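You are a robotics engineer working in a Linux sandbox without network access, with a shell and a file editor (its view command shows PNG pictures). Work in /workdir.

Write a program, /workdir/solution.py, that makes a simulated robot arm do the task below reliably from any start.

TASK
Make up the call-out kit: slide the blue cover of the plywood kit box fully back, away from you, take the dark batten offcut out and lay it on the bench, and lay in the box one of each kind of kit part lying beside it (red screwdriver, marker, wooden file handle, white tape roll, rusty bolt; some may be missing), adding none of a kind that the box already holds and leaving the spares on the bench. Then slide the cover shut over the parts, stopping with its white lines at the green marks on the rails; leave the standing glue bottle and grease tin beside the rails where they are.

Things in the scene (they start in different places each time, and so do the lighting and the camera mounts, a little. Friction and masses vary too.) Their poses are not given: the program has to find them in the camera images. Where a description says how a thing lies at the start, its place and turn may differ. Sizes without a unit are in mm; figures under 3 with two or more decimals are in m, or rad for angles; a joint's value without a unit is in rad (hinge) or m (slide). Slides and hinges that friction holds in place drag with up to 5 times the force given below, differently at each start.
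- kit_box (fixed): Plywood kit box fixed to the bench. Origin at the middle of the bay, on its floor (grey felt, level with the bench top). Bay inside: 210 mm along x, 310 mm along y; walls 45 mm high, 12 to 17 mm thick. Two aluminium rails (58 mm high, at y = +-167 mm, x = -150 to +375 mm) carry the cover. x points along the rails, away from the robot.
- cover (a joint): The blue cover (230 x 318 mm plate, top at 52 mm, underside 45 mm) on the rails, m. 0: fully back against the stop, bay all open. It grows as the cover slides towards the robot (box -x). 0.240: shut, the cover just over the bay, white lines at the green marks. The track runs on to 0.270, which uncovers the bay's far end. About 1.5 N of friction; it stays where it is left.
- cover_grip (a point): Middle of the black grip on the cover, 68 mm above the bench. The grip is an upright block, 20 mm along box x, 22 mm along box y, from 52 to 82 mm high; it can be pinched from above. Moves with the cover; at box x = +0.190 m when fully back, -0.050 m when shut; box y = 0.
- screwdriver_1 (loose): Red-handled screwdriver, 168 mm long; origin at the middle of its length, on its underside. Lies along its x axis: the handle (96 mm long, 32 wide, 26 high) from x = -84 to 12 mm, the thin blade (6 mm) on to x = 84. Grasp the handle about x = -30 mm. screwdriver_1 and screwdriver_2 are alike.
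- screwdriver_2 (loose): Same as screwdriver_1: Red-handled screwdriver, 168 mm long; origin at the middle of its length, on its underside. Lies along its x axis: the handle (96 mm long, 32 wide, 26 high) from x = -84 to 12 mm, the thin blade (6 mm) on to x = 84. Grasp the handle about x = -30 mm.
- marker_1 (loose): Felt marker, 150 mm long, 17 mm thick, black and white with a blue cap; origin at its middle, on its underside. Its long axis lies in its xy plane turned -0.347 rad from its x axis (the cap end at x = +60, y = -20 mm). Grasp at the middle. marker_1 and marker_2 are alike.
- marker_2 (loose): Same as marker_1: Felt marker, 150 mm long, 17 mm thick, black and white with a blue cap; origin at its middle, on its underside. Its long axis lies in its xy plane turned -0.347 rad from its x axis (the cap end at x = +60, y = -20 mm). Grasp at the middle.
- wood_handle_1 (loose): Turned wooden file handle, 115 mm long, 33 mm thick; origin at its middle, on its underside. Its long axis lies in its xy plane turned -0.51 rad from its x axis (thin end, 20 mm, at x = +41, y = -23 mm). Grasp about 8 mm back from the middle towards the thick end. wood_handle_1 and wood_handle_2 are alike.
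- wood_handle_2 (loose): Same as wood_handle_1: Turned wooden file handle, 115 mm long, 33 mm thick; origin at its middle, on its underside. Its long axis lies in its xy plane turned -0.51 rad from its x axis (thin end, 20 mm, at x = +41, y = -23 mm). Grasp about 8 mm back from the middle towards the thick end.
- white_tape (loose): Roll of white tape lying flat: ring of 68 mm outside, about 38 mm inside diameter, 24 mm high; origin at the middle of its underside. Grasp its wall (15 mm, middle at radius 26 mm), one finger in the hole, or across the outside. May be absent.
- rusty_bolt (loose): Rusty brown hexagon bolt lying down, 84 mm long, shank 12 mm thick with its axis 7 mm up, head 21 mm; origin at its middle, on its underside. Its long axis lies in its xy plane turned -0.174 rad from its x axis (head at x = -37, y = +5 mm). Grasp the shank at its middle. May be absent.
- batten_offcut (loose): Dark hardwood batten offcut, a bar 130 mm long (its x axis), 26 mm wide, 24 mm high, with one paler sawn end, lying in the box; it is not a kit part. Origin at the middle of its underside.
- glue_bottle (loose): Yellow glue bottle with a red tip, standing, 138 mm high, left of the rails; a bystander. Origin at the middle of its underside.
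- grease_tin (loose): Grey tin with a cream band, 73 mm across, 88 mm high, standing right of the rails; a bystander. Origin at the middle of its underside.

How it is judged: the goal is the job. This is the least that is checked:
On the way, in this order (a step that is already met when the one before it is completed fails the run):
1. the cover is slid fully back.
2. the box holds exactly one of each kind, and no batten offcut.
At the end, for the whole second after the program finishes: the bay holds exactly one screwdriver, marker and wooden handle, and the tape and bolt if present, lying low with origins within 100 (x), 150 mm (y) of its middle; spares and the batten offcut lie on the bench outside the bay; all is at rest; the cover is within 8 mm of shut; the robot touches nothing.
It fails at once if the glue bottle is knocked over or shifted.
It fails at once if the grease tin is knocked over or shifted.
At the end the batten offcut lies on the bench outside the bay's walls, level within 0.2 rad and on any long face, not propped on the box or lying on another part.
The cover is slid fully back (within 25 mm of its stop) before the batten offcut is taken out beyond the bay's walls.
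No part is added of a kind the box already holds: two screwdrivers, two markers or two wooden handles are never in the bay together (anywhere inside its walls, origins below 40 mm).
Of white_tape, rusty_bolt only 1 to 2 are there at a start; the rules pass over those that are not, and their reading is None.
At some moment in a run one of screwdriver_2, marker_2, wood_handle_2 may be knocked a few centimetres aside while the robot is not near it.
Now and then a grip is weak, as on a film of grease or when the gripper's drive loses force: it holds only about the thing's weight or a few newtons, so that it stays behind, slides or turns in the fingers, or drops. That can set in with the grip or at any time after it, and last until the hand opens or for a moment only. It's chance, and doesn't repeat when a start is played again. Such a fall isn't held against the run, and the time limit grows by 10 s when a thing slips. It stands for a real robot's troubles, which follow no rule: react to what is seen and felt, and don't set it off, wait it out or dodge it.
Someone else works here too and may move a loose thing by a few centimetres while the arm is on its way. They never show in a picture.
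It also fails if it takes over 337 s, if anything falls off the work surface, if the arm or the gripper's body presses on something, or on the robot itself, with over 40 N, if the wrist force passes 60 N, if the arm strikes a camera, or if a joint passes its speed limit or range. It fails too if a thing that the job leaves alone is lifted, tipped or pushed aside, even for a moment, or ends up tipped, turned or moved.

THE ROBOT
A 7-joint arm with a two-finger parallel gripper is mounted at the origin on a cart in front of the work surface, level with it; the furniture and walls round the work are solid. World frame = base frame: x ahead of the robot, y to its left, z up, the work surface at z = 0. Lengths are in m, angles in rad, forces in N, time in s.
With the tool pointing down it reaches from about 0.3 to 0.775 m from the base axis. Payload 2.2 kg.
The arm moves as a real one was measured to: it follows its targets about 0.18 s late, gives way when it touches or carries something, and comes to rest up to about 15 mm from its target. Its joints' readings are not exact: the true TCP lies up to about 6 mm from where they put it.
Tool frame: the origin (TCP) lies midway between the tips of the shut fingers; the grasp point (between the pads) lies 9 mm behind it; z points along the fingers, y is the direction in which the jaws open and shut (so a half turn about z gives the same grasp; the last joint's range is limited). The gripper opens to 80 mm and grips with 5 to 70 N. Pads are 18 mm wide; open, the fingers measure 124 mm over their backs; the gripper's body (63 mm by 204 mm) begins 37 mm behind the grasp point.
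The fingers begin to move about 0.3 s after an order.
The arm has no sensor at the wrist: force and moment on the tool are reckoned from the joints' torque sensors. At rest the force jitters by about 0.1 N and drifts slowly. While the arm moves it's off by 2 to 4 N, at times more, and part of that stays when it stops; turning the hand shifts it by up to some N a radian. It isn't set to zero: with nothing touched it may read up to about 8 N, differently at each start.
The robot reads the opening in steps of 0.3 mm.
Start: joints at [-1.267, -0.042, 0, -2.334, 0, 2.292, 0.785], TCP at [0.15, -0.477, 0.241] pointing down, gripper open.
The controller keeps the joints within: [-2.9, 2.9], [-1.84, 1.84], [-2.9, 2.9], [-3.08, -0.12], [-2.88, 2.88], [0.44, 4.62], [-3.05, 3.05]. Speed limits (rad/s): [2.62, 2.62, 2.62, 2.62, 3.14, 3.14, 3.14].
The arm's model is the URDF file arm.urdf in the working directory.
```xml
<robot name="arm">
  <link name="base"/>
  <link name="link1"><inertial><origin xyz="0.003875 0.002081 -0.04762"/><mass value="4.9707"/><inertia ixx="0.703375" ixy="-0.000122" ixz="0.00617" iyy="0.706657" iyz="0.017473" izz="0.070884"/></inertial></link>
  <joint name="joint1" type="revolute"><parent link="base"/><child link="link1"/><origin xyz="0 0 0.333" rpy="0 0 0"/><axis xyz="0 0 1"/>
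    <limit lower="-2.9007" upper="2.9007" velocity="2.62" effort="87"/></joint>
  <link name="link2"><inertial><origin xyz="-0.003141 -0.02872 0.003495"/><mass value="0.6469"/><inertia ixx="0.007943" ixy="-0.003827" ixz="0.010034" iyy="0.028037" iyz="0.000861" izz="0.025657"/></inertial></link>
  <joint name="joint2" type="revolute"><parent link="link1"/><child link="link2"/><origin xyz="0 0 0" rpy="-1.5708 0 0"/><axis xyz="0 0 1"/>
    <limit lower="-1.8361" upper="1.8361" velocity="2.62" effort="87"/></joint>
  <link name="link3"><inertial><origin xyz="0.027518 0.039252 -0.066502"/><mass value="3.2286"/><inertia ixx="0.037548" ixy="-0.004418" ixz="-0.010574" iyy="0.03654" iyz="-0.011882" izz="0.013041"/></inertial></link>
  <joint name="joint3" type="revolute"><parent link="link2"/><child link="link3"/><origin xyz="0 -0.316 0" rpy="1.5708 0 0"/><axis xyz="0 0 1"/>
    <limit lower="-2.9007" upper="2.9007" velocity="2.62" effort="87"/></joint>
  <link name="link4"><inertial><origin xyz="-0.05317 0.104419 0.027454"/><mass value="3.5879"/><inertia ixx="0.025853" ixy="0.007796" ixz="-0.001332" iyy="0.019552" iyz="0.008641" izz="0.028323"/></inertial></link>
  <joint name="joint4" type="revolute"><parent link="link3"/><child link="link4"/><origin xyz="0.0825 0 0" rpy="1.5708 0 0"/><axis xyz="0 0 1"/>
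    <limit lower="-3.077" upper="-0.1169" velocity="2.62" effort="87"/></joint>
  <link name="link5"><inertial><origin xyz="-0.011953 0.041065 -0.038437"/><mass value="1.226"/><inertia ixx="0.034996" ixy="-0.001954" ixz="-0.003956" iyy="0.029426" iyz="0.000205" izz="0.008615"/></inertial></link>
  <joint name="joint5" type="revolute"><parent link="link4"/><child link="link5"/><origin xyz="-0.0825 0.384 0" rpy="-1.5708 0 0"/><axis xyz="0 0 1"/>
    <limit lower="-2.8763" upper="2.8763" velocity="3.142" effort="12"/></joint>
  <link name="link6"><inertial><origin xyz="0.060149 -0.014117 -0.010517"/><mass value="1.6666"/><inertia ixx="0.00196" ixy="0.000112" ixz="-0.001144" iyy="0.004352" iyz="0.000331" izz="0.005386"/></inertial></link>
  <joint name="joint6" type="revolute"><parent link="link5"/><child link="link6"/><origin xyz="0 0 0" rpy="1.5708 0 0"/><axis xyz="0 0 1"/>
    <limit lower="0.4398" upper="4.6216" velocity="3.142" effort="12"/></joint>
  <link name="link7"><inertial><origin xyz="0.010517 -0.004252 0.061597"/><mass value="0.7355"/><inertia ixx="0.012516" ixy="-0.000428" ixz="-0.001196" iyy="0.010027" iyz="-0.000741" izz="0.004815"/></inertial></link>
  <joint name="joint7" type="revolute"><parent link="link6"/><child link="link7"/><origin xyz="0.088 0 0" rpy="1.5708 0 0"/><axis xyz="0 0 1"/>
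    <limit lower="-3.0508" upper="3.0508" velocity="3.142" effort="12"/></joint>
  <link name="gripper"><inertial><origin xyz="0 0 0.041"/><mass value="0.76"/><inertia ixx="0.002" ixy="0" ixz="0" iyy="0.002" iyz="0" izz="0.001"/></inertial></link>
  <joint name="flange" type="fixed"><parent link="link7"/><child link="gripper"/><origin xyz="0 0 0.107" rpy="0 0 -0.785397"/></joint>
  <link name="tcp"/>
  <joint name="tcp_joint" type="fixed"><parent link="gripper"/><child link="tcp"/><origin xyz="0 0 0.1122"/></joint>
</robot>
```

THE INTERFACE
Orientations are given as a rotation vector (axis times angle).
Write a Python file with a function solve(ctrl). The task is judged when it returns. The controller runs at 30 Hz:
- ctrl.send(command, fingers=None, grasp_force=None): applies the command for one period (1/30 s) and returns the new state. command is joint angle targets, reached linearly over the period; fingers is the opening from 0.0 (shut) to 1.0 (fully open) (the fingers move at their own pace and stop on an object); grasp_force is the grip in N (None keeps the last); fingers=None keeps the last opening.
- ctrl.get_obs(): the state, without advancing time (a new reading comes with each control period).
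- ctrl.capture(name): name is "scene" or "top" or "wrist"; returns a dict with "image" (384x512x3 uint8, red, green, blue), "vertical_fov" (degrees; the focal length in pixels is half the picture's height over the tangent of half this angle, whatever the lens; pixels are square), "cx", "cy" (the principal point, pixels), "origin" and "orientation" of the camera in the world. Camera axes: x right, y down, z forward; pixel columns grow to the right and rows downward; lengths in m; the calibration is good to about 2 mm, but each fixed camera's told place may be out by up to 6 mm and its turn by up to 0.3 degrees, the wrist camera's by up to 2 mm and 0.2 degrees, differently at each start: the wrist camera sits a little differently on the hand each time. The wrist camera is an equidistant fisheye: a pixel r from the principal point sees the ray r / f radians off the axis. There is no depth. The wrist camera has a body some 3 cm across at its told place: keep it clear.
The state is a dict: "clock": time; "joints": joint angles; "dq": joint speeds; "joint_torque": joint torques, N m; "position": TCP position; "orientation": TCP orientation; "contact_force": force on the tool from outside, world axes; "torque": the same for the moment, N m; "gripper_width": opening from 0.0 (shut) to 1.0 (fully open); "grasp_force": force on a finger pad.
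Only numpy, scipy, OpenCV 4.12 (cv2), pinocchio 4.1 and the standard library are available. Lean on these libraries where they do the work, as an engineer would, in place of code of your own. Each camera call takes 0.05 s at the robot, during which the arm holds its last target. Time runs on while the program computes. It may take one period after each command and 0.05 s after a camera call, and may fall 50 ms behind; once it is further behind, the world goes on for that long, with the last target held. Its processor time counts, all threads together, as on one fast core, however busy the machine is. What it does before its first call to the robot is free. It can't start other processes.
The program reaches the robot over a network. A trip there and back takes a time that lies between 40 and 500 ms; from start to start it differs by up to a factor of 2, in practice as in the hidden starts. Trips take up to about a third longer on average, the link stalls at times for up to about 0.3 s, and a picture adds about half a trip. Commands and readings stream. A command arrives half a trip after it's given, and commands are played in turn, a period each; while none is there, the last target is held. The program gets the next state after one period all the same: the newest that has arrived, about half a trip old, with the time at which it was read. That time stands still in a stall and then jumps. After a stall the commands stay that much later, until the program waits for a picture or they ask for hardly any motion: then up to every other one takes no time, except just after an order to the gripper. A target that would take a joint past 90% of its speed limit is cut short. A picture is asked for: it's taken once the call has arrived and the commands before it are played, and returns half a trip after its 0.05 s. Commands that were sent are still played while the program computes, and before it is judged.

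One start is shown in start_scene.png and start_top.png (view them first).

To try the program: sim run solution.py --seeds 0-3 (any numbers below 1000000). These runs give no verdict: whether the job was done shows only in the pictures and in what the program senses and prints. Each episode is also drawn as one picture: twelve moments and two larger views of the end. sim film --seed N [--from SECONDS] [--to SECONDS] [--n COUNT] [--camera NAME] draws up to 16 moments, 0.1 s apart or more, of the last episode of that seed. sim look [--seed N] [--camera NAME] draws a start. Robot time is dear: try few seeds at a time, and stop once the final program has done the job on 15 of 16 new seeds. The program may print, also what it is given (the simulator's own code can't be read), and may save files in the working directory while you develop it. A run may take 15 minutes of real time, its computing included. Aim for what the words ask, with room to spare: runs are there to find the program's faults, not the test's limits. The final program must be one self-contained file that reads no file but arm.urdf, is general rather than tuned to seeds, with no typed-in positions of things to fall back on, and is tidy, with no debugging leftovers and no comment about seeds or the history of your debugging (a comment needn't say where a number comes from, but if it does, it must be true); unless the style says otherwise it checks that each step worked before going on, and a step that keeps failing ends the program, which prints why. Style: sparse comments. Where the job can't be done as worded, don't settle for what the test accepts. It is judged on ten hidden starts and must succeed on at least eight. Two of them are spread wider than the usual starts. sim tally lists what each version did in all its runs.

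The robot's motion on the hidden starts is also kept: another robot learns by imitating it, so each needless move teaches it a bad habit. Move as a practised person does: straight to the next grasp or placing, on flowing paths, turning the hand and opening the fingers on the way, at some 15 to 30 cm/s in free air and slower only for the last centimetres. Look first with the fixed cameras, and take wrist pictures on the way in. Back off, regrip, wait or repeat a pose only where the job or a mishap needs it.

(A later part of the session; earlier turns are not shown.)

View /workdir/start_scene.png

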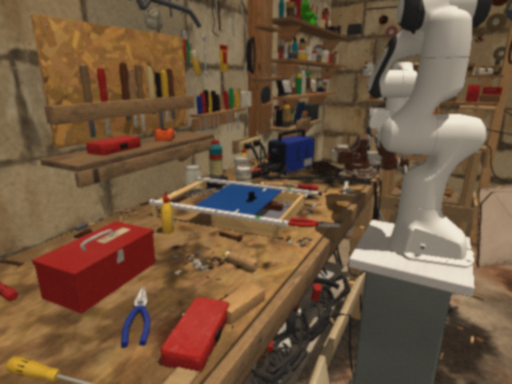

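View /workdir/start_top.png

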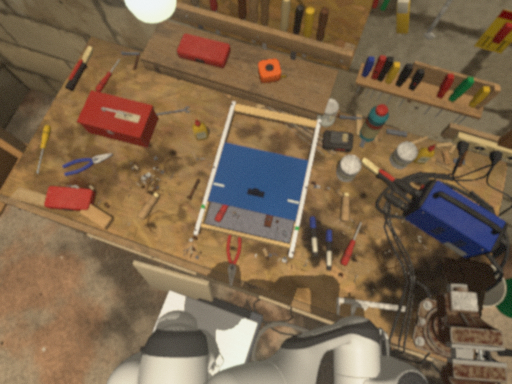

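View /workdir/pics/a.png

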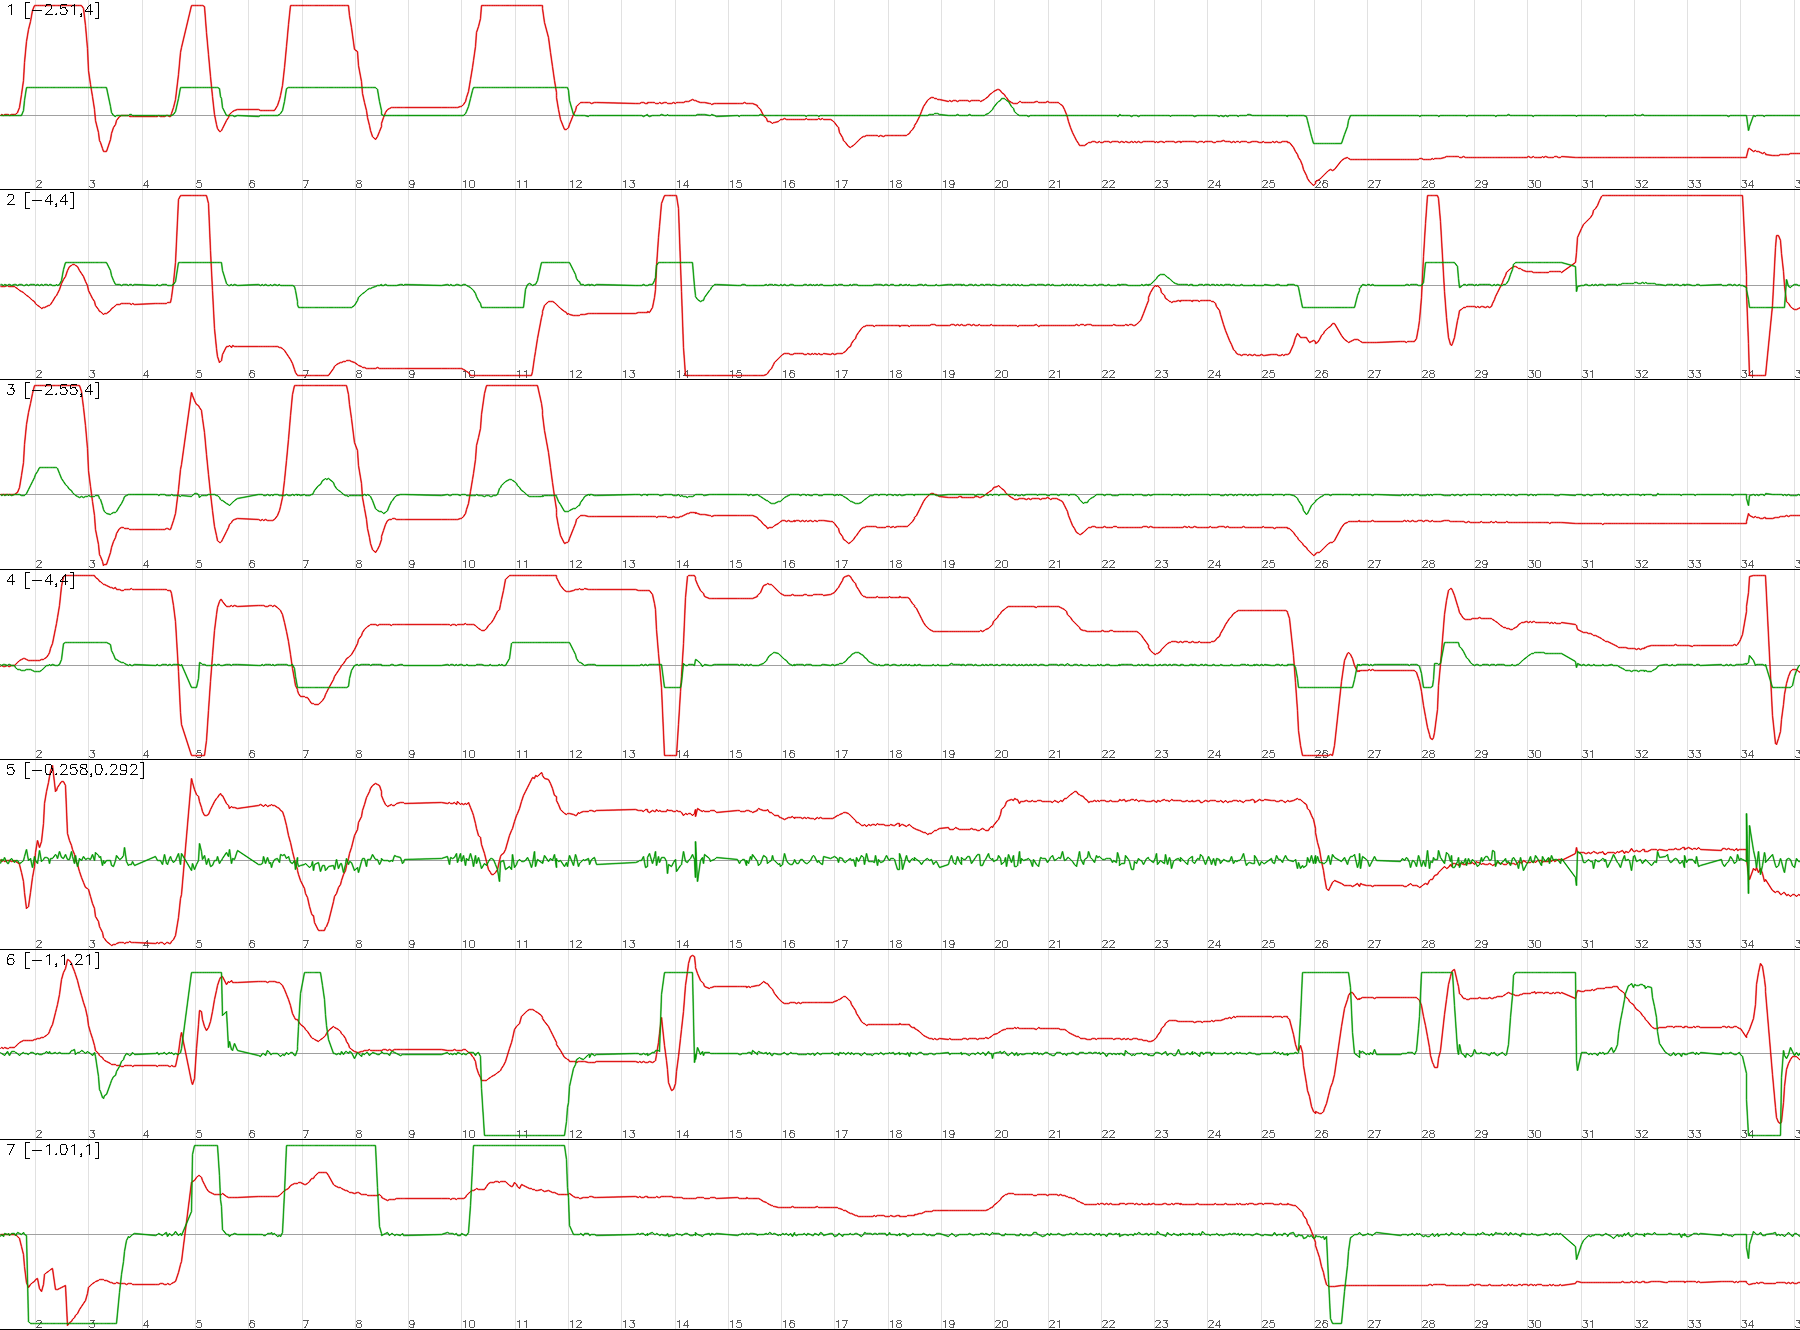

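```bash
cd /workdir; cat > dev/exp2.py <<'E'
import pickle,time,numpy as np,pinocchio as pin
from scipy.spatial.transform import Rotation as Ro
M=pin.buildModelFromUrdf('arm.urdf');D=M.createData();F=M.getFrameId('tcp')
def ik(p,R,q):
    q=q.copy()
    for _ in range(5):
        J=pin.computeFrameJacobian(M,D,q,F,pin.LOCAL_WORLD_ALIGNED);pin.framesForwardKinematics(M,D,q);T=D.oMf[F]
        e=np.r_[p-T.translation,pin.log3(R@T.rotation.T)]
        J[:,2]=0
        q+=J.T@np.linalg.solve(J@J.T+1e-6*np.eye(6),e)
    return q
def solve(ctrl):
    o=ctrl.get_obs(); log=[];rng=np.random.default_rng(0)
    S=dict(q=o['joints'].copy(),p=np.r_[o['position'],0,0,-1.267])
    def step(p):
        R=Ro.from_euler('xyz',[np.pi+p[3],p[4],p[5]]).as_matrix(); S['q']=ik(p[:3],R,S['q']); o=ctrl.send(S['q']); log.append((S['q'].copy(),np.array(p),o))
    def go(p,T,w=6):
        p=np.array(p);n=int(30*T)
        for i in range(1,n+1):
            s=i/n;s=s*s*(3-2*s);step(S['p']+s*(p-S['p']))
        S['p']=p
        for i in range(w): step(p)
    for c in ([.42,-.35,.17],[.62,-.1,.17],[.4,0,.16],[.5,.28,.19]):
        go(np.r_[c,0,0,0],3)
        for k in range(9):
            go(np.r_[c,0,0,0]+rng.uniform(-1,1,6)*[.04,.04,.04,.15,.05,.2],2)
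    pickle.dump(log,open('data/e2.pkl','wb'))
E
sim run dev/exp2.py --seeds 2
cat > dev/fit.py <<'E'
from lib import *
import pinocchio as pin
from scipy.ndimage import median_filter
from scipy.optimize import least_squares
M=pin.buildModelFromUrdf('arm.urdf');D=M.createData();F=M.getFrameId('tcp')
log=pickle.load(open('data/e2.pkl','rb'))
q=np.array([l[0] for l in log]);m=np.array([l[2]['joints'] for l in log]);t=np.array([l[2]['clock'] for l in log]);dq=np.array([l[2]['dq'] for l in log])
ts=np.arange(len(q))/30
Js=np.array([pin.computeFrameJacobian(M,D,x,F,pin.LOCAL_WORLD_ALIGNED).copy() for x in m])
G=np.array([pin.computeGeneralizedGravity(M,D,x).copy() for x in m])
mv=np.abs(dq)>.008; slow=(np.abs(dq).max(1)<.25)[:,None]&mv
Jf=Js.copy()
for k,x in enumerate(m): Jf[k,:3]+=np.cross(Js[k,3:].T,[0,0,.112]).T
def model(x):
    kq=x[:7];J=Js+x[12]*(Jf-Js)
    K=np.diag(kq)+J.transpose(0,2,1)@np.diag([750]*3+[x[7]]*3)@J
    e=np.array([np.interp(t,ts+x[8],q[:,j]) for j in range(7)]).T-m
    tau=(K@e[...,None])[...,0]
    pred=np.sign(dq)*mv*x[13:20]+x[20:27]+x[9]*Js[:,2,:]+x[10]*G+x[27:34]*dq+x[11]*(J[:,:3].transpose(0,2,1)@J[:,:3]@dq[...,None])[...,0]
    return tau,pred
x0=np.r_[40,30,50,25,35,25,10,15,.3,0,0,37,1,np.ones(7),np.zeros(7),4,6,5,5,3,2,1]
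def res(x):
    a,b=model(x); return np.r_[((a-b)/[1,1,1,1,.4,.4,.3])[slow],(x[:8]/x0[:8]-1)*30,x[20:27]*3,(x[27:]-x0[27:])*.2]
r=least_squares(res,x0,loss='soft_l1',f_scale=.3);x=r.x
np.set_printoptions(suppress=True,precision=3);print(x[:7],x[7:13],x[13:20],x[20:27],x[27:],sep='\n')
a,b=model(x);print([np.std((a-b)[slow[:,j],j]).round(2) for j in range(7)])
fr=np.sign(dq)*mv*x[13:20]
plot('pics/a.png',[(f'{j+1}',[(t,np.clip((a-b+fr)[:,j],-3,3)),(t,fr[:,j])]) for j in range(7)]+[('c',[(t,t-ts)])])
E
python3 dev/fit.py
```

View /workdir/pics/a.png

```text
seed 2: ran (93.4 s)
  peaks (forces smoothed over 0.04 s; joint_speed as a share of its limit): {'wrist_N': 0.78, 'joint_speed': 0.17}; upsets: ['wood_handle_2 knocked at 46.0 s']
seed 2 drawn, picture: /workdir/pics/film_22_2.png
1 run
[-111.454   10.037   50.      16.775    2.965   30.803    1.869]
[ 3.612  0.339  3.838  0.03  43.677  1.18 ]
[   0.341    1.349 -647.697    1.312    0.089    0.474    0.112]
[-0.131  1.156  0.    -0.521 -0.022 -0.269 -0.02 ]
[-8.046  0.63   5.     1.058  0.219  0.981  0.068]
[np.float64(0.56), np.float64(0.59), np.float64(nan), np.float64(0.41), np.float64(0.05), np.float64(0.09), np.float64(0.05)]
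numpy/_core/_methods.py:222: RuntimeWarning: Degrees of freedom <= 0 for slice
  ret = _var(a, axis=axis, dtype=dtype, out=out, ddof=ddof,
numpy/_core/_methods.py:180: RuntimeWarning: invalid value encountered in divide
  arrmean = um.true_divide(arrmean, div, out=arrmean,
numpy/_core/_methods.py:214: RuntimeWarning: invalid value encountered in scalar divide
  ret = ret.dtype.type(ret / rcount)
```

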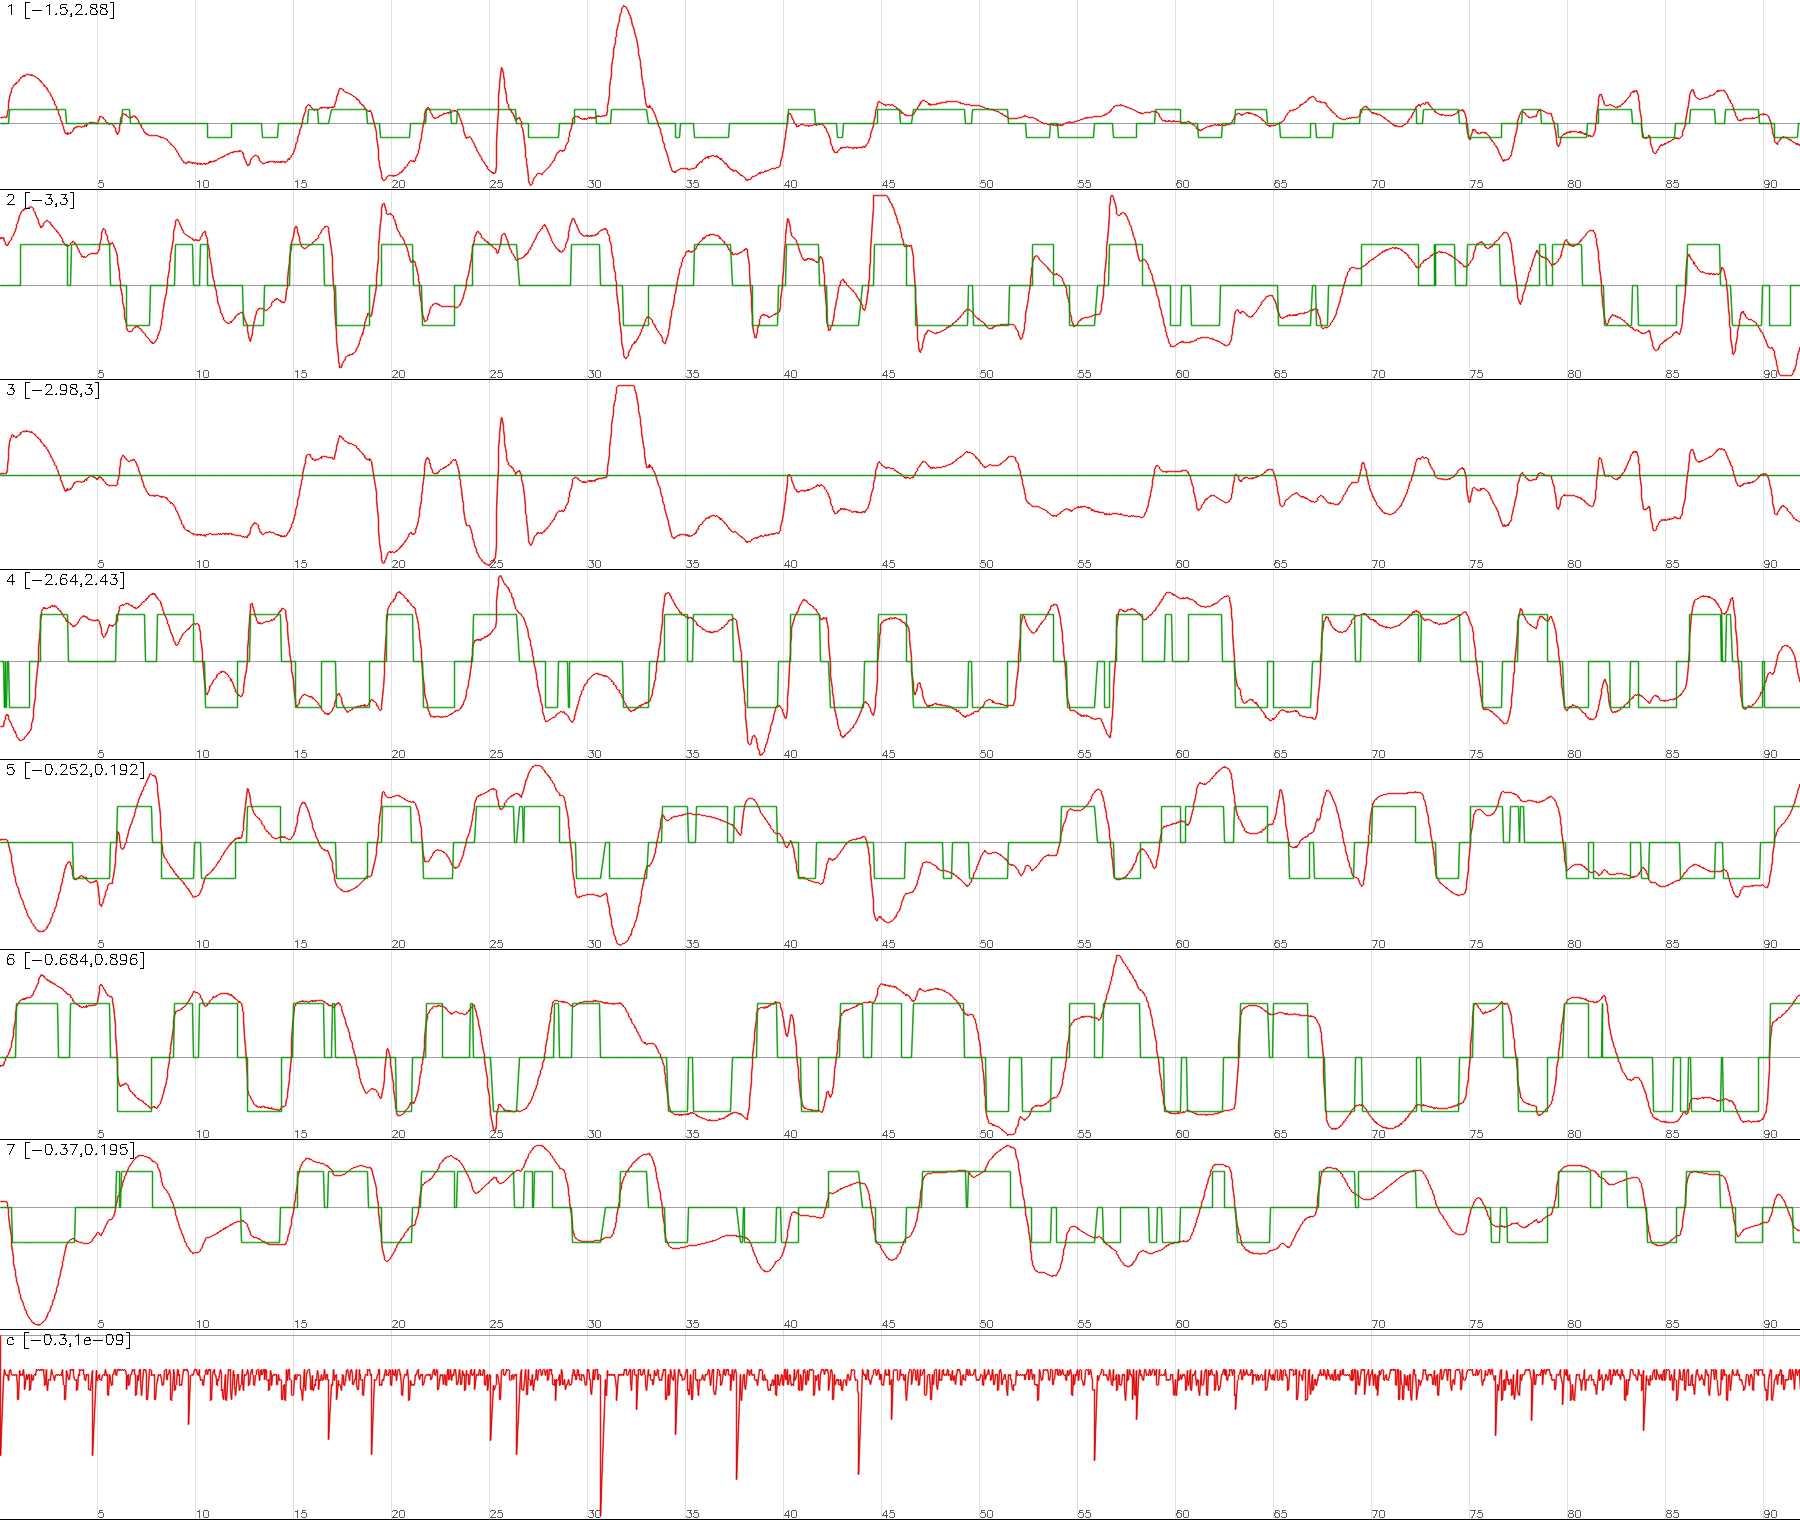

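```bash
cd /workdir; cat > dev/fit.py <<'E'
from lib import *
import pinocchio as pin
from scipy.optimize import least_squares
M=pin.buildModelFromUrdf('arm.urdf');D=M.createData();F=M.getFrameId('tcp')
log=pickle.load(open('data/e2.pkl','rb'))
q=np.array([l[0] for l in log]);m=np.array([l[2]['joints'] for l in log]);t=np.array([l[2]['clock'] for l in log]);dq=np.array([l[2]['dq'] for l in log])
ts=np.arange(len(q))/30
Js=np.array([pin.computeFrameJacobian(M,D,x,F,pin.LOCAL_WORLD_ALIGNED).copy() for x in m])
G=np.array([pin.computeGeneralizedGravity(M,D,x).copy() for x in m])
mv=np.abs(dq)>.005; slow=(np.abs(dq).max(1)<.2)[:,None]&mv
J=Js.copy()
for k,x in enumerate(m): J[k,:3]+=np.cross(Js[k,3:].T,[0,0,.112]).T
kn=np.arange(0,94,1.1)
np.set_printoptions(suppress=True,precision=3)
for kx,kr,ks in ((400,15,1),(750,15,1),(750,15,1.6),(1000,15,1),(750,8,1)):
  K=ks*np.diag([40,30,50,25,35,25,10])+J.transpose(0,2,1)@np.diag([kx]*3+[kr]*3)@J
  Dm=np.diag([4,6,5,5,3,2,1.])+J.transpose(0,2,1)@np.diag([37]*3+[2]*3)@J
  def model(x):
    e=np.array([np.interp(t-np.interp(t,kn,x[17:]),ts,q[:,j]) for j in range(7)]).T-m
    tau=(K@e[...,None])[...,0]
    pred=np.sign(dq)*mv*x[:7]+x[7:14]+x[14]*J[:,2,:]+x[15]*G+x[16]*(Dm@dq[...,None])[...,0]
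    return tau,pred
  x0=np.r_[np.ones(7),np.zeros(7),0,0,1,.2+0*kn]
  def res(x):
    a,b=model(x); return np.r_[((a-b)/[1,1,1,1,.4,.4,.3])[slow],x[7:14],np.diff(x[17:])*15]
  r=least_squares(res,x0,loss='soft_l1',f_scale=.3);x=r.x
  print(kx,kr,ks,r.cost,x[:7],x[7:14],x[14:17],np.median(x[17:]))
  a,b=model(x);print(np.array([np.std((a-b)[slow[:,j],j]) for j in (0,1,3,4,5,6)]))
  fr=np.sign(dq)*mv*x[:7]
  if (kx,kr,ks)==(750,15,1): plot('pics/a.png',[(f'{j+1}',[(t,np.clip((a-b+fr)[:,j],-3,3)),(t,fr[:,j])]) for j in range(7)]+[('c',[(kn,x[17:])])])
E
python3 dev/fit.py
```

View /workdir/pics/a.png

```text
400 15 1 66.30724398420834 [0.697 1.185 0.882 1.019 0.821 0.568 0.504] [-0.425  0.312 -0.    -0.164 -0.046 -0.175 -0.049] [2.487 0.009 0.684] 0.28748706534799195
[0.14  0.189 0.1   0.063 0.03  0.036]
750 15 1 196.5419991604451 [1.035 1.744 1.45  1.593 0.771 0.41  0.496] [-0.737  0.847 -0.    -0.473 -0.047 -0.217 -0.048] [5.276 0.005 0.115] 0.3625046631384064
[0.259 0.323 0.242 0.085 0.129 0.063]
750 15 1.6 217.40826978790685 [1.218 2.132 1.558 1.943 1.189 0.744 0.654] [-0.855  0.916  0.    -0.585 -0.037 -0.391 -0.063] [ 6.008 -0.001  0.416] 0.34060727355883524
[0.267 0.374 0.25  0.123 0.075 0.08 ]
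1000 15 1 328.0533233655813 [1.213 2.084 1.799 1.955 0.767 0.316 0.5  ] [-0.943  1.053 -0.001 -0.507 -0.059 -0.182 -0.048] [ 6.171  0.015 -0.112] 0.3844715880737931
[0.385 0.44  0.342 0.096 0.218 0.075]
750 8 1 237.53415768765828 [0.962 1.722 1.362 1.636 0.709 0.342 0.391] [-0.797  0.888  0.    -0.488 -0.028 -0.233 -0.039] [ 5.212  0.006 -0.139] 0.38835805875920965
[0.308 0.358 0.284 0.097 0.139 0.065]
```

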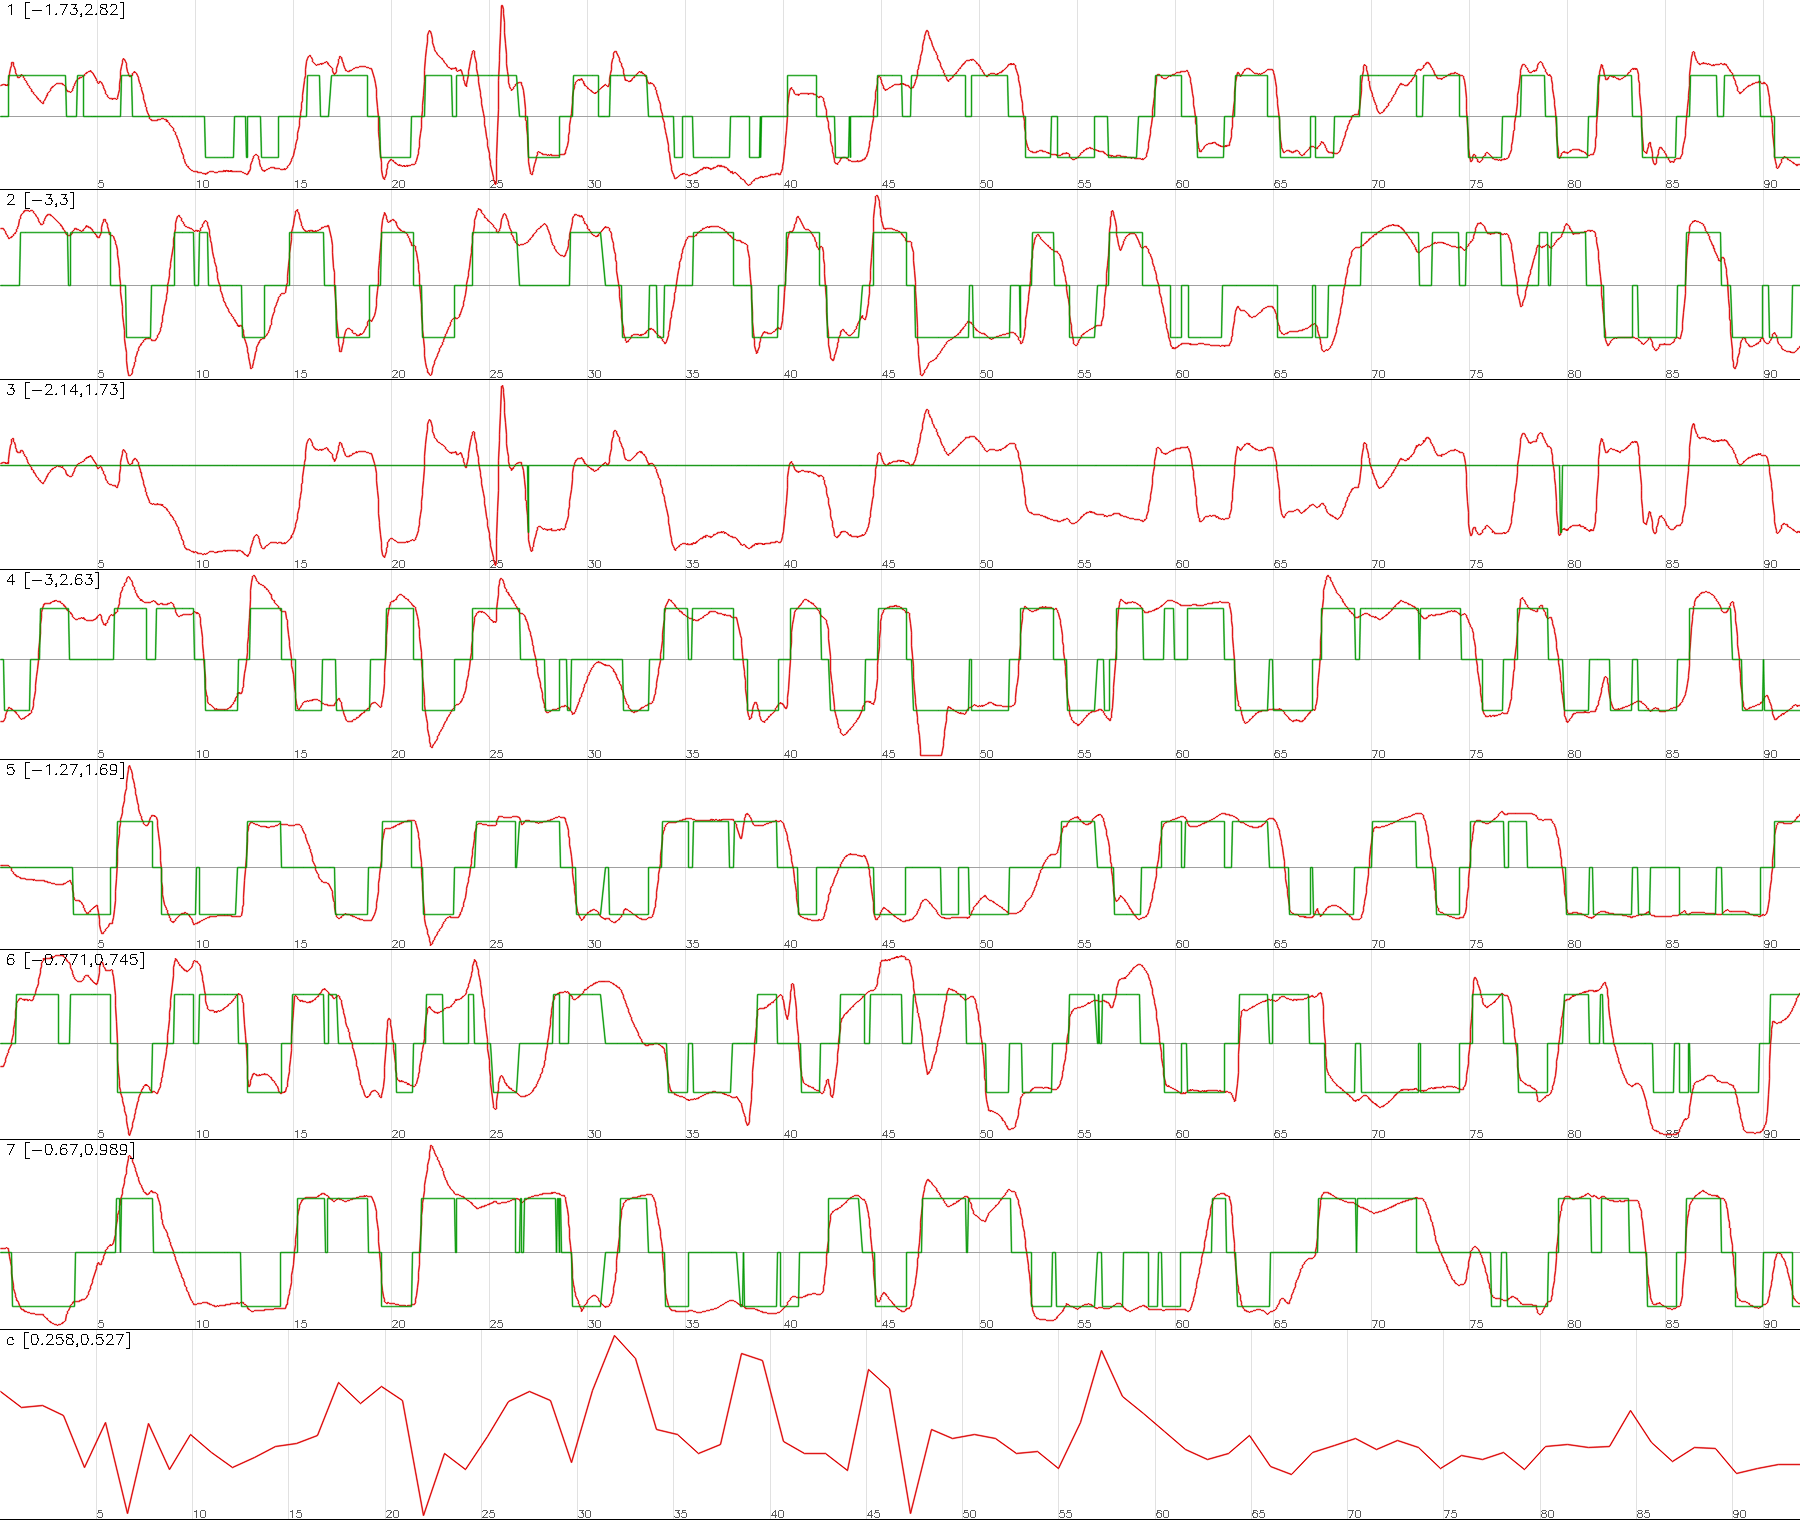

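```bash
cd /workdir; cat > dev/p_arm.py <<'E'
"""Makes up the call-out kit: cover back, batten out, one part of each kind in, cover shut."""
from dataclasses import dataclass

import cv2
import numpy as np
import pinocchio as pin
from scipy.ndimage import convolve1d
from scipy.optimize import least_squares
from scipy.spatial.transform import Rotation

cv2.setNumThreads(1)

DT = 1 / 30
FULL_OPEN = 0.080
FAST, MEDIUM, SLOW = 0.27, 0.16, 0.05


class Failure(Exception):
    pass


def wrap(angle, period=2 * np.pi):
    return (angle + period / 2) % period - period / 2


def heading(angle):
    return np.array([np.cos(angle), np.sin(angle)])


def turn(points, angle):
    c, s = np.cos(angle), np.sin(angle)
    x, y = np.moveaxis(np.asarray(points, float), -1, 0)
    return np.stack([c * x - s * y, s * x + c * y], -1)


def grid(*axes):
    return np.stack(np.meshgrid(*axes, indexing="ij"), -1).reshape(-1, len(axes))


# ---------------------------------------------------------------- arm
# A hand pose is (x, y, z, yaw, lean); lean tips the hand about its own x axis.

def hand_rotation(pose):
    pose = np.asarray(pose)
    return Rotation.from_euler("xz", np.stack([np.pi + pose[..., 4], pose[..., 3]], -1)).as_matrix()


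def at_height(pose, z):
    return np.r_[pose[:2], z, pose[3:]]


class Arm:
    # Spring, damper and friction model of the arm's servo, used as feed-forward.
    JOINT_SPRING = np.diag([40, 30, 50, 25, 35, 25, 10.0])
    JOINT_DAMPER = np.diag([4, 6, 5, 5, 3, 2, 1.0])
    FLANGE_SPRING = np.diag([400, 400, 400, 15, 15, 15.0])
    FLANGE_DAMPER = np.diag([37, 37, 37, 2, 2, 2.0])
    FRICTION = np.array([0.70, 1.18, 0.85, 1.02, 0.82, 0.57, 0.50])
    BIAS = np.array([-0.42, 0.31, -0.4, -0.16, -0.05, -0.17, -0.05])
    SAG_FORCE, SAG_SHARE = 2.5, 0.009
    POSTURE = np.array([0, 0, 1, 0, 1, 0, 0.0])

    def __init__(self, ctrl):
        self.ctrl = ctrl
        self.model = pin.buildModelFromUrdf("arm.urdf")
        self.data = self.model.createData()
        self.tcp = self.model.getFrameId("tcp")
        self.flange = self.model.getFrameId("gripper")
        self.obs = ctrl.get_obs()
        self.q = np.array(self.obs["joints"])
        x_axis = Rotation.from_rotvec(self.obs["orientation"]).apply([1, 0, 0])
        self.pose = np.r_[self.obs["position"], np.arctan2(x_axis[1], x_axis[0]), 0.0]
        self.sliding = np.zeros(7)
        self.push = np.zeros(3)
        self.push_goal = np.zeros(3)
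        self.opening, self.force = FULL_OPEN, 30.0
        self.delay = 0.4

    @property
    def width(self):
        return self.obs["gripper_width"] * FULL_OPEN

    def _jacobian(self, q, frame):
        return pin.computeFrameJacobian(self.model, self.data, q, frame, pin.LOCAL_WORLD_ALIGNED)

    def _ik(self, position, rotation, q):
        for _ in range(3):
            jac = self._jacobian(q, self.tcp)
            now = pin.updateFramePlacement(self.model, self.data, self.tcp)
            error = np.r_[position - now.translation, pin.log3(rotation @ now.rotation.T)]
            system = np.block([[np.diag(self.POSTURE + 1e-2), jac.T], [jac, -1e-7 * np.eye(6)]])
            q = q + np.linalg.solve(system, np.r_[-self.POSTURE * q, error])[:7]
        return q

    def _stiffness(self, jac):
        return self.JOINT_SPRING + jac.T @ self.FLANGE_SPRING @ jac

    def _send(self, q, speed, acceleration):
        self.sliding = np.clip(self.sliding + np.clip((q - self.q) / 0.001, -0.4, 0.4), -1, 1)
        self.push += 0.25 * (self.push_goal - self.push)
        self.q = q
        jac = self._jacobian(q, self.flange)
        gravity = pin.computeGeneralizedGravity(self.model, self.data, q).copy()
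        torque = (self.FRICTION * self.sliding + self.BIAS + self.SAG_FORCE * jac[2]
                  + pin.rnea(self.model, self.data, q, speed, acceleration) - (1 - self.SAG_SHARE) * gravity
                  + 0.8 * (self.JOINT_DAMPER + jac.T @ self.FLANGE_DAMPER @ jac) @ speed
                  + self._jacobian(q, self.tcp)[:3].T @ self.push)
        command = q + np.linalg.solve(self._stiffness(jac), torque)
        self.obs = self.ctrl.send(command, fingers=self.opening / FULL_OPEN, grasp_force=self.force)

    def hold(self, seconds, until=None):
        for _ in range(round(seconds / DT)):
            if until and until():
                return True
            self._send(self.q, np.zeros(7), np.zeros(7))
        return False

    def move(self, legs, watch=None, blend=0.45):
        """Flows through (pose, speed) legs; stops early and returns False once watch() is true."""
        corners = np.array([self.pose] + [pose for pose, _ in legs])
        steps = np.diff(corners, axis=0)
        times = np.max([np.linalg.norm(steps[:, :3], axis=1) / [speed for _, speed in legs],
                        np.abs(steps[:, 3]) / 1.4, np.abs(steps[:, 4]) / 0.6], axis=0)
        times = np.r_[0, np.cumsum(times + 1e-6)]
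        half = round(blend / DT / 2)
        clock = np.arange(-half, times[-1] / DT + half + 1) * DT
        path = np.stack([np.interp(clock, times, column) for column in corners.T], 1)
        window = np.hanning(2 * half + 3)[1:-1]
        path = convolve1d(path, window / window.sum(), axis=0, mode="nearest")
        path = np.vstack([path, path[-1]])
        rotations = hand_rotation(path)
        before, now = self.q, self._ik(path[0, :3], rotations[0], self.q)
        for i in range(1, len(path)):
            after = self._ik(path[i, :3], rotations[i], now)
            self._send(now, (after - before) / (2 * DT), (after - 2 * now + before) / DT ** 2)
            self.pose = path[i - 1].copy()
            if watch and watch():
                self.move([(np.r_[self.pose[:3] + 0.5 * (path[min(i + 4, len(path) - 1), :3] - self.pose[:3]),
                                  self.pose[3:]], FAST)], blend=0.15)
                return False
            before, now = now, after
        return True

    def look(self, camera="wrist"):
        shot = self.ctrl.capture(camera)
        self.obs = self.ctrl.get_obs()
        return View(shot, self.obs if camera == "wrist" else None)


E
cat > dev/p_view.py <<'E'
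# ---------------------------------------------------------------- pictures

class View:
    """One camera picture; for the wrist camera, state is the arm's state when it was taken."""

    def __init__(self, shot, state=None):
        self.image = np.asarray(shot["image"])
        self.origin = np.asarray(shot["origin"])
        self.rotation = Rotation.from_rotvec(shot["orientation"]).as_matrix()
        self.focal = self.image.shape[0] / 2 / np.tan(np.radians(shot["vertical_fov"]) / 2)
        self.centre = np.array([shot["cx"], shot["cy"]])
        self.wrist = state is not None
        self.clear = np.ones(self.image.shape[:2], np.uint8)
        if self.wrist:
            self.tcp = np.asarray(state["position"])
            self.hand = Rotation.from_rotvec(state["orientation"]).as_matrix()
            self._mask_hand(state["gripper_width"] * FULL_OPEN)

    def _mask_hand(self, width):
        def pixels(points):
            return self.project(self.tcp + points @ self.hand.T).astype(np.int32)

        edge = pixels(grid([0.027], np.linspace(-0.12, 0.16, 15), [-0.054]))
        cv2.fillPoly(self.clear, [np.vstack([edge, [[2000, 2000], [-2000, 2000]]]).astype(np.int32)], 0)
        for side in (-1, 1):
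            finger = np.vstack([grid([-0.011, 0.011], width / 2 + np.array([-0.001, 0.012]), [0.002]),
                                grid([-0.013, 0.013], width / 2 + np.array([-0.001, 0.028]), [-0.046])])
            cv2.fillConvexPoly(self.clear, cv2.convexHull(pixels(finger * [1, side, 1])), 0)

    def project(self, points):
        local = (points - self.origin) @ self.rotation
        if self.wrist:
            radius = np.hypot(local[..., 0], local[..., 1]) + 1e-9
            scale = np.arctan2(radius, local[..., 2]) / radius
        else:
            scale = 1 / local[..., 2]
        return self.centre + self.focal * scale[..., None] * local[..., :2]

    def plan(self, centre, reach, step, z, yaw=0.0):
        """Resamples the picture on a level plane: colours, visibility and world xy of every cell."""
        axes = [np.arange(-round(r / step), round(r / step) + 1) * step for r in reach]
        xy = centre + turn(np.stack(np.meshgrid(*axes, indexing="ij"), -1), yaw)
        uv = self.project(np.dstack([xy, np.full(xy.shape[:2], z)])).astype(np.float32)
        colour = cv2.remap(self.image, uv, None, cv2.INTER_LINEAR, borderMode=cv2.BORDER_REPLICATE)
        return colour.astype(np.float32), cv2.remap(self.clear, uv, None, cv2.INTER_NEAREST) > 0, xy


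def largest_blob(mask):
    count, labels, stats, _ = cv2.connectedComponentsWithStats(mask.astype(np.uint8))
    if count < 2:
        return np.zeros_like(mask)
    return labels == 1 + np.argmax(stats[1:, cv2.CC_STAT_AREA])


# ---------------------------------------------------------------- box

BAY = np.array([0.105, 0.155])
WALL_TOP, COVER_TOP, RAIL_TOP, GRIP_TOP = 0.045, 0.052, 0.058, 0.082
RAIL_Y, LINE_Y, MARK_X, GRIP_BACK, SHUT = 0.167, 0.135, -0.050, 0.190, 0.240


def is_blue(colour):
    red, green, blue = np.moveaxis(colour, -1, 0)
    return (blue > 1.35 * red + 8) & (blue > green)


def is_green(colour):
    red, green, blue = np.moveaxis(colour, -1, 0)
    greenness = (green - np.maximum(red, blue)) / (green + 20)
    return greenness > max(0.08, 0.55 * greenness.max())


def is_white_line(colour):
    red = colour[..., 0] / (colour[..., 2] + 5)
    return (red > (np.median(red) + 1) / 2) & (colour[..., 0] > 1.5 * np.median(colour[..., 0]))


@dataclass
class Box:
    xy: np.ndarray
    yaw: float
    cover: float
    level: float = 0.0  # height of the bench top in the arm's own readings

    def world(self, points):
        return self.xy + turn(points, self.yaw)

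    def local(self, points):
        return turn(points - self.xy, -self.yaw)

    def grip(self, cover=None):
        return self.world([GRIP_BACK - (self.cover if cover is None else cover), 0])

    @classmethod
    def find(cls, view):
        colour, _, xy = view.plan(np.array([0.6, 0.0]), (0.4, 0.45), 0.002, COVER_TOP)
        plate = xy[largest_blob(is_blue(colour))].astype(np.float32)
        if len(plate) < 10000:
            raise Failure("the blue cover is not in view")
        centre, _, angle = cv2.minAreaRect(plate)
        box = cls(np.array(centre), wrap(np.radians(angle), np.pi / 2), SHUT)
        marks = [box._spot(view, (-0.13, y), (0.19, 0.012), RAIL_TOP, is_green) for y in (RAIL_Y, -RAIL_Y)]
        if any(mark is None for mark in marks):
            raise Failure("the green marks are not in view")
        shift = box.local(np.mean(marks, axis=0))[0] - MARK_X
        return cls(box.world([shift, 0]), box.yaw, SHUT + shift)

    def _spot(self, view, place, reach, z, test):
        colour, seen, xy = view.plan(self.world(place), reach, 0.001, z + self.level, self.yaw)
        if seen.mean() < 0.5:
            return None
        colour[~seen] = np.median(colour[seen], axis=0)
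        blob = largest_blob(test(colour))
        if blob.sum() < 50 or not seen[cv2.dilate(blob.astype(np.uint8), np.ones((5, 5))) > 0].all():
            return None
        return xy[blob].mean(axis=0)
E
cat dev/p_arm.py dev/p_view.py > dev/base.py
cat > dev/v5.py <<'E'
from lib import *
from base import *
fs=sorted(glob.glob('data/cap_*'))
for f in fs:
    v=View(pickle.load(open(f,'rb'))['top']); b=Box.find(v)
    g=[b.local(b._spot(v,(MARK_X,y),(.02,.02),RAIL_TOP,is_green)) for y in (RAIL_Y,-RAIL_Y)]
    w=[b.local(b._spot(v,(GRIP_BACK-b.cover,y),(.02,.025),COVER_TOP,is_white_line))-[GRIP_BACK-b.cover,0] for y in (.129,-.129)]
    print(b.xy.round(3),round(b.yaw,3),round(b.cover,3),(np.r_[g[0],g[1],w[0],w[1]]*1e3).round(1))
log,pics=pickle.load(open(sorted(glob.glob('data/e1_*'))[0],'rb'))
a=[]
for k in (4,6,10,11):
    v=View(pics[k][1],pics[k][3]); im=v.image.copy(); im[v.clear==0,1]//=2; a.append(im)
save('pics/a.png',np.vstack([np.hstack(a[:2]),np.hstack(a[2:])]))
b=Box.find(View(pics[0][1]));v=View(pics[6][1],pics[6][3])
c,s,xy=v.plan(b.xy,(.16,.2),.0004,COVER_TOP,b.yaw); save('pics/b.png',c[::-1,::-1].astype(np.uint8)); print(b)
E
python3 dev/v5.py
```

View /workdir/pics/a.png

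View /workdir/pics/b.png

```text
[0.492 0.034] 0.108 0.154 [ -49.9  165.8  -50.1 -166.1    3.3  134.6    2.6 -134.5]
[ 0.505 -0.014] -0.127 0.204 [ -50.8  166.3  -49.2 -167.4    1.2  134.4    3.3 -135.1]
[ 0.491 -0.01 ] -0.1 0.182 [ -50.   166.3  -50.  -167.7    1.9  134.8    2.  -134.6]
[ 0.479 -0.019] 0.014 0.132 [ -51.4  165.   -48.9 -168.     1.3  134.3    3.4 -134.8]
[0.507 0.017] -0.053 0.129 [ -49.8  165.5  -50.1 -165.4    3.3  135.6    2.6 -135.7]
[0.508 0.   ] -0.11 0.184 [ -50.7  165.   -49.5 -165.8    1.6  135.3    3.  -135.4]
[ 0.497 -0.011] -0.021 0.22 [ -49.   166.3  -50.7 -165.7    2.6  136.2    0.9 -135.3]
[0.501 0.025] -0.065 0.152 [ -50.2  165.7  -49.9 -167.4    2.2  134.8    2.6 -135.2]
[0.488 0.027] 0.065 0.209 [ -50.5  165.5  -49.5 -167.1    1.5  134.7    2.2 -134.7]
[ 0.518 -0.01 ] 0.063 0.194 [ -50.   165.1  -50.  -167.1    2.4  134.6    2.7 -135.7]
[ 0.514 -0.015] -0.086 0.174 [ -49.9  166.5  -50.1 -166.3    2.   134.8    1.9 -135.6]
[ 0.472 -0.001] -0.113 0.137 [ -50.1  166.3  -49.8 -167.     1.6  134.7    2.  -134.3]
[0.486 0.03 ] -0.08 0.157 [ -49.9  166.7  -50.1 -166.8    2.7  134.6    2.4 -135.1]
[0.514 0.024] -0.059 0.129 [ -49.9  166.4  -50.1 -167.8    1.5  134.5    1.5 -135.2]
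[ 0.506 -0.001] 0.087 0.186 [ -50.4  165.5  -49.5 -165.6    1.4  134.3    2.1 -134.4]
[0.502 0.023] -0.111 0.179 [ -50.2  165.2  -49.5 -167.1    2.   135.     2.6 -136. ]
Box(xy=array([0.49170101, 0.034292  ]), yaw=np.float64(0.10768988713726269), cover=np.float64(0.15436668797953962), level=0.0)
```

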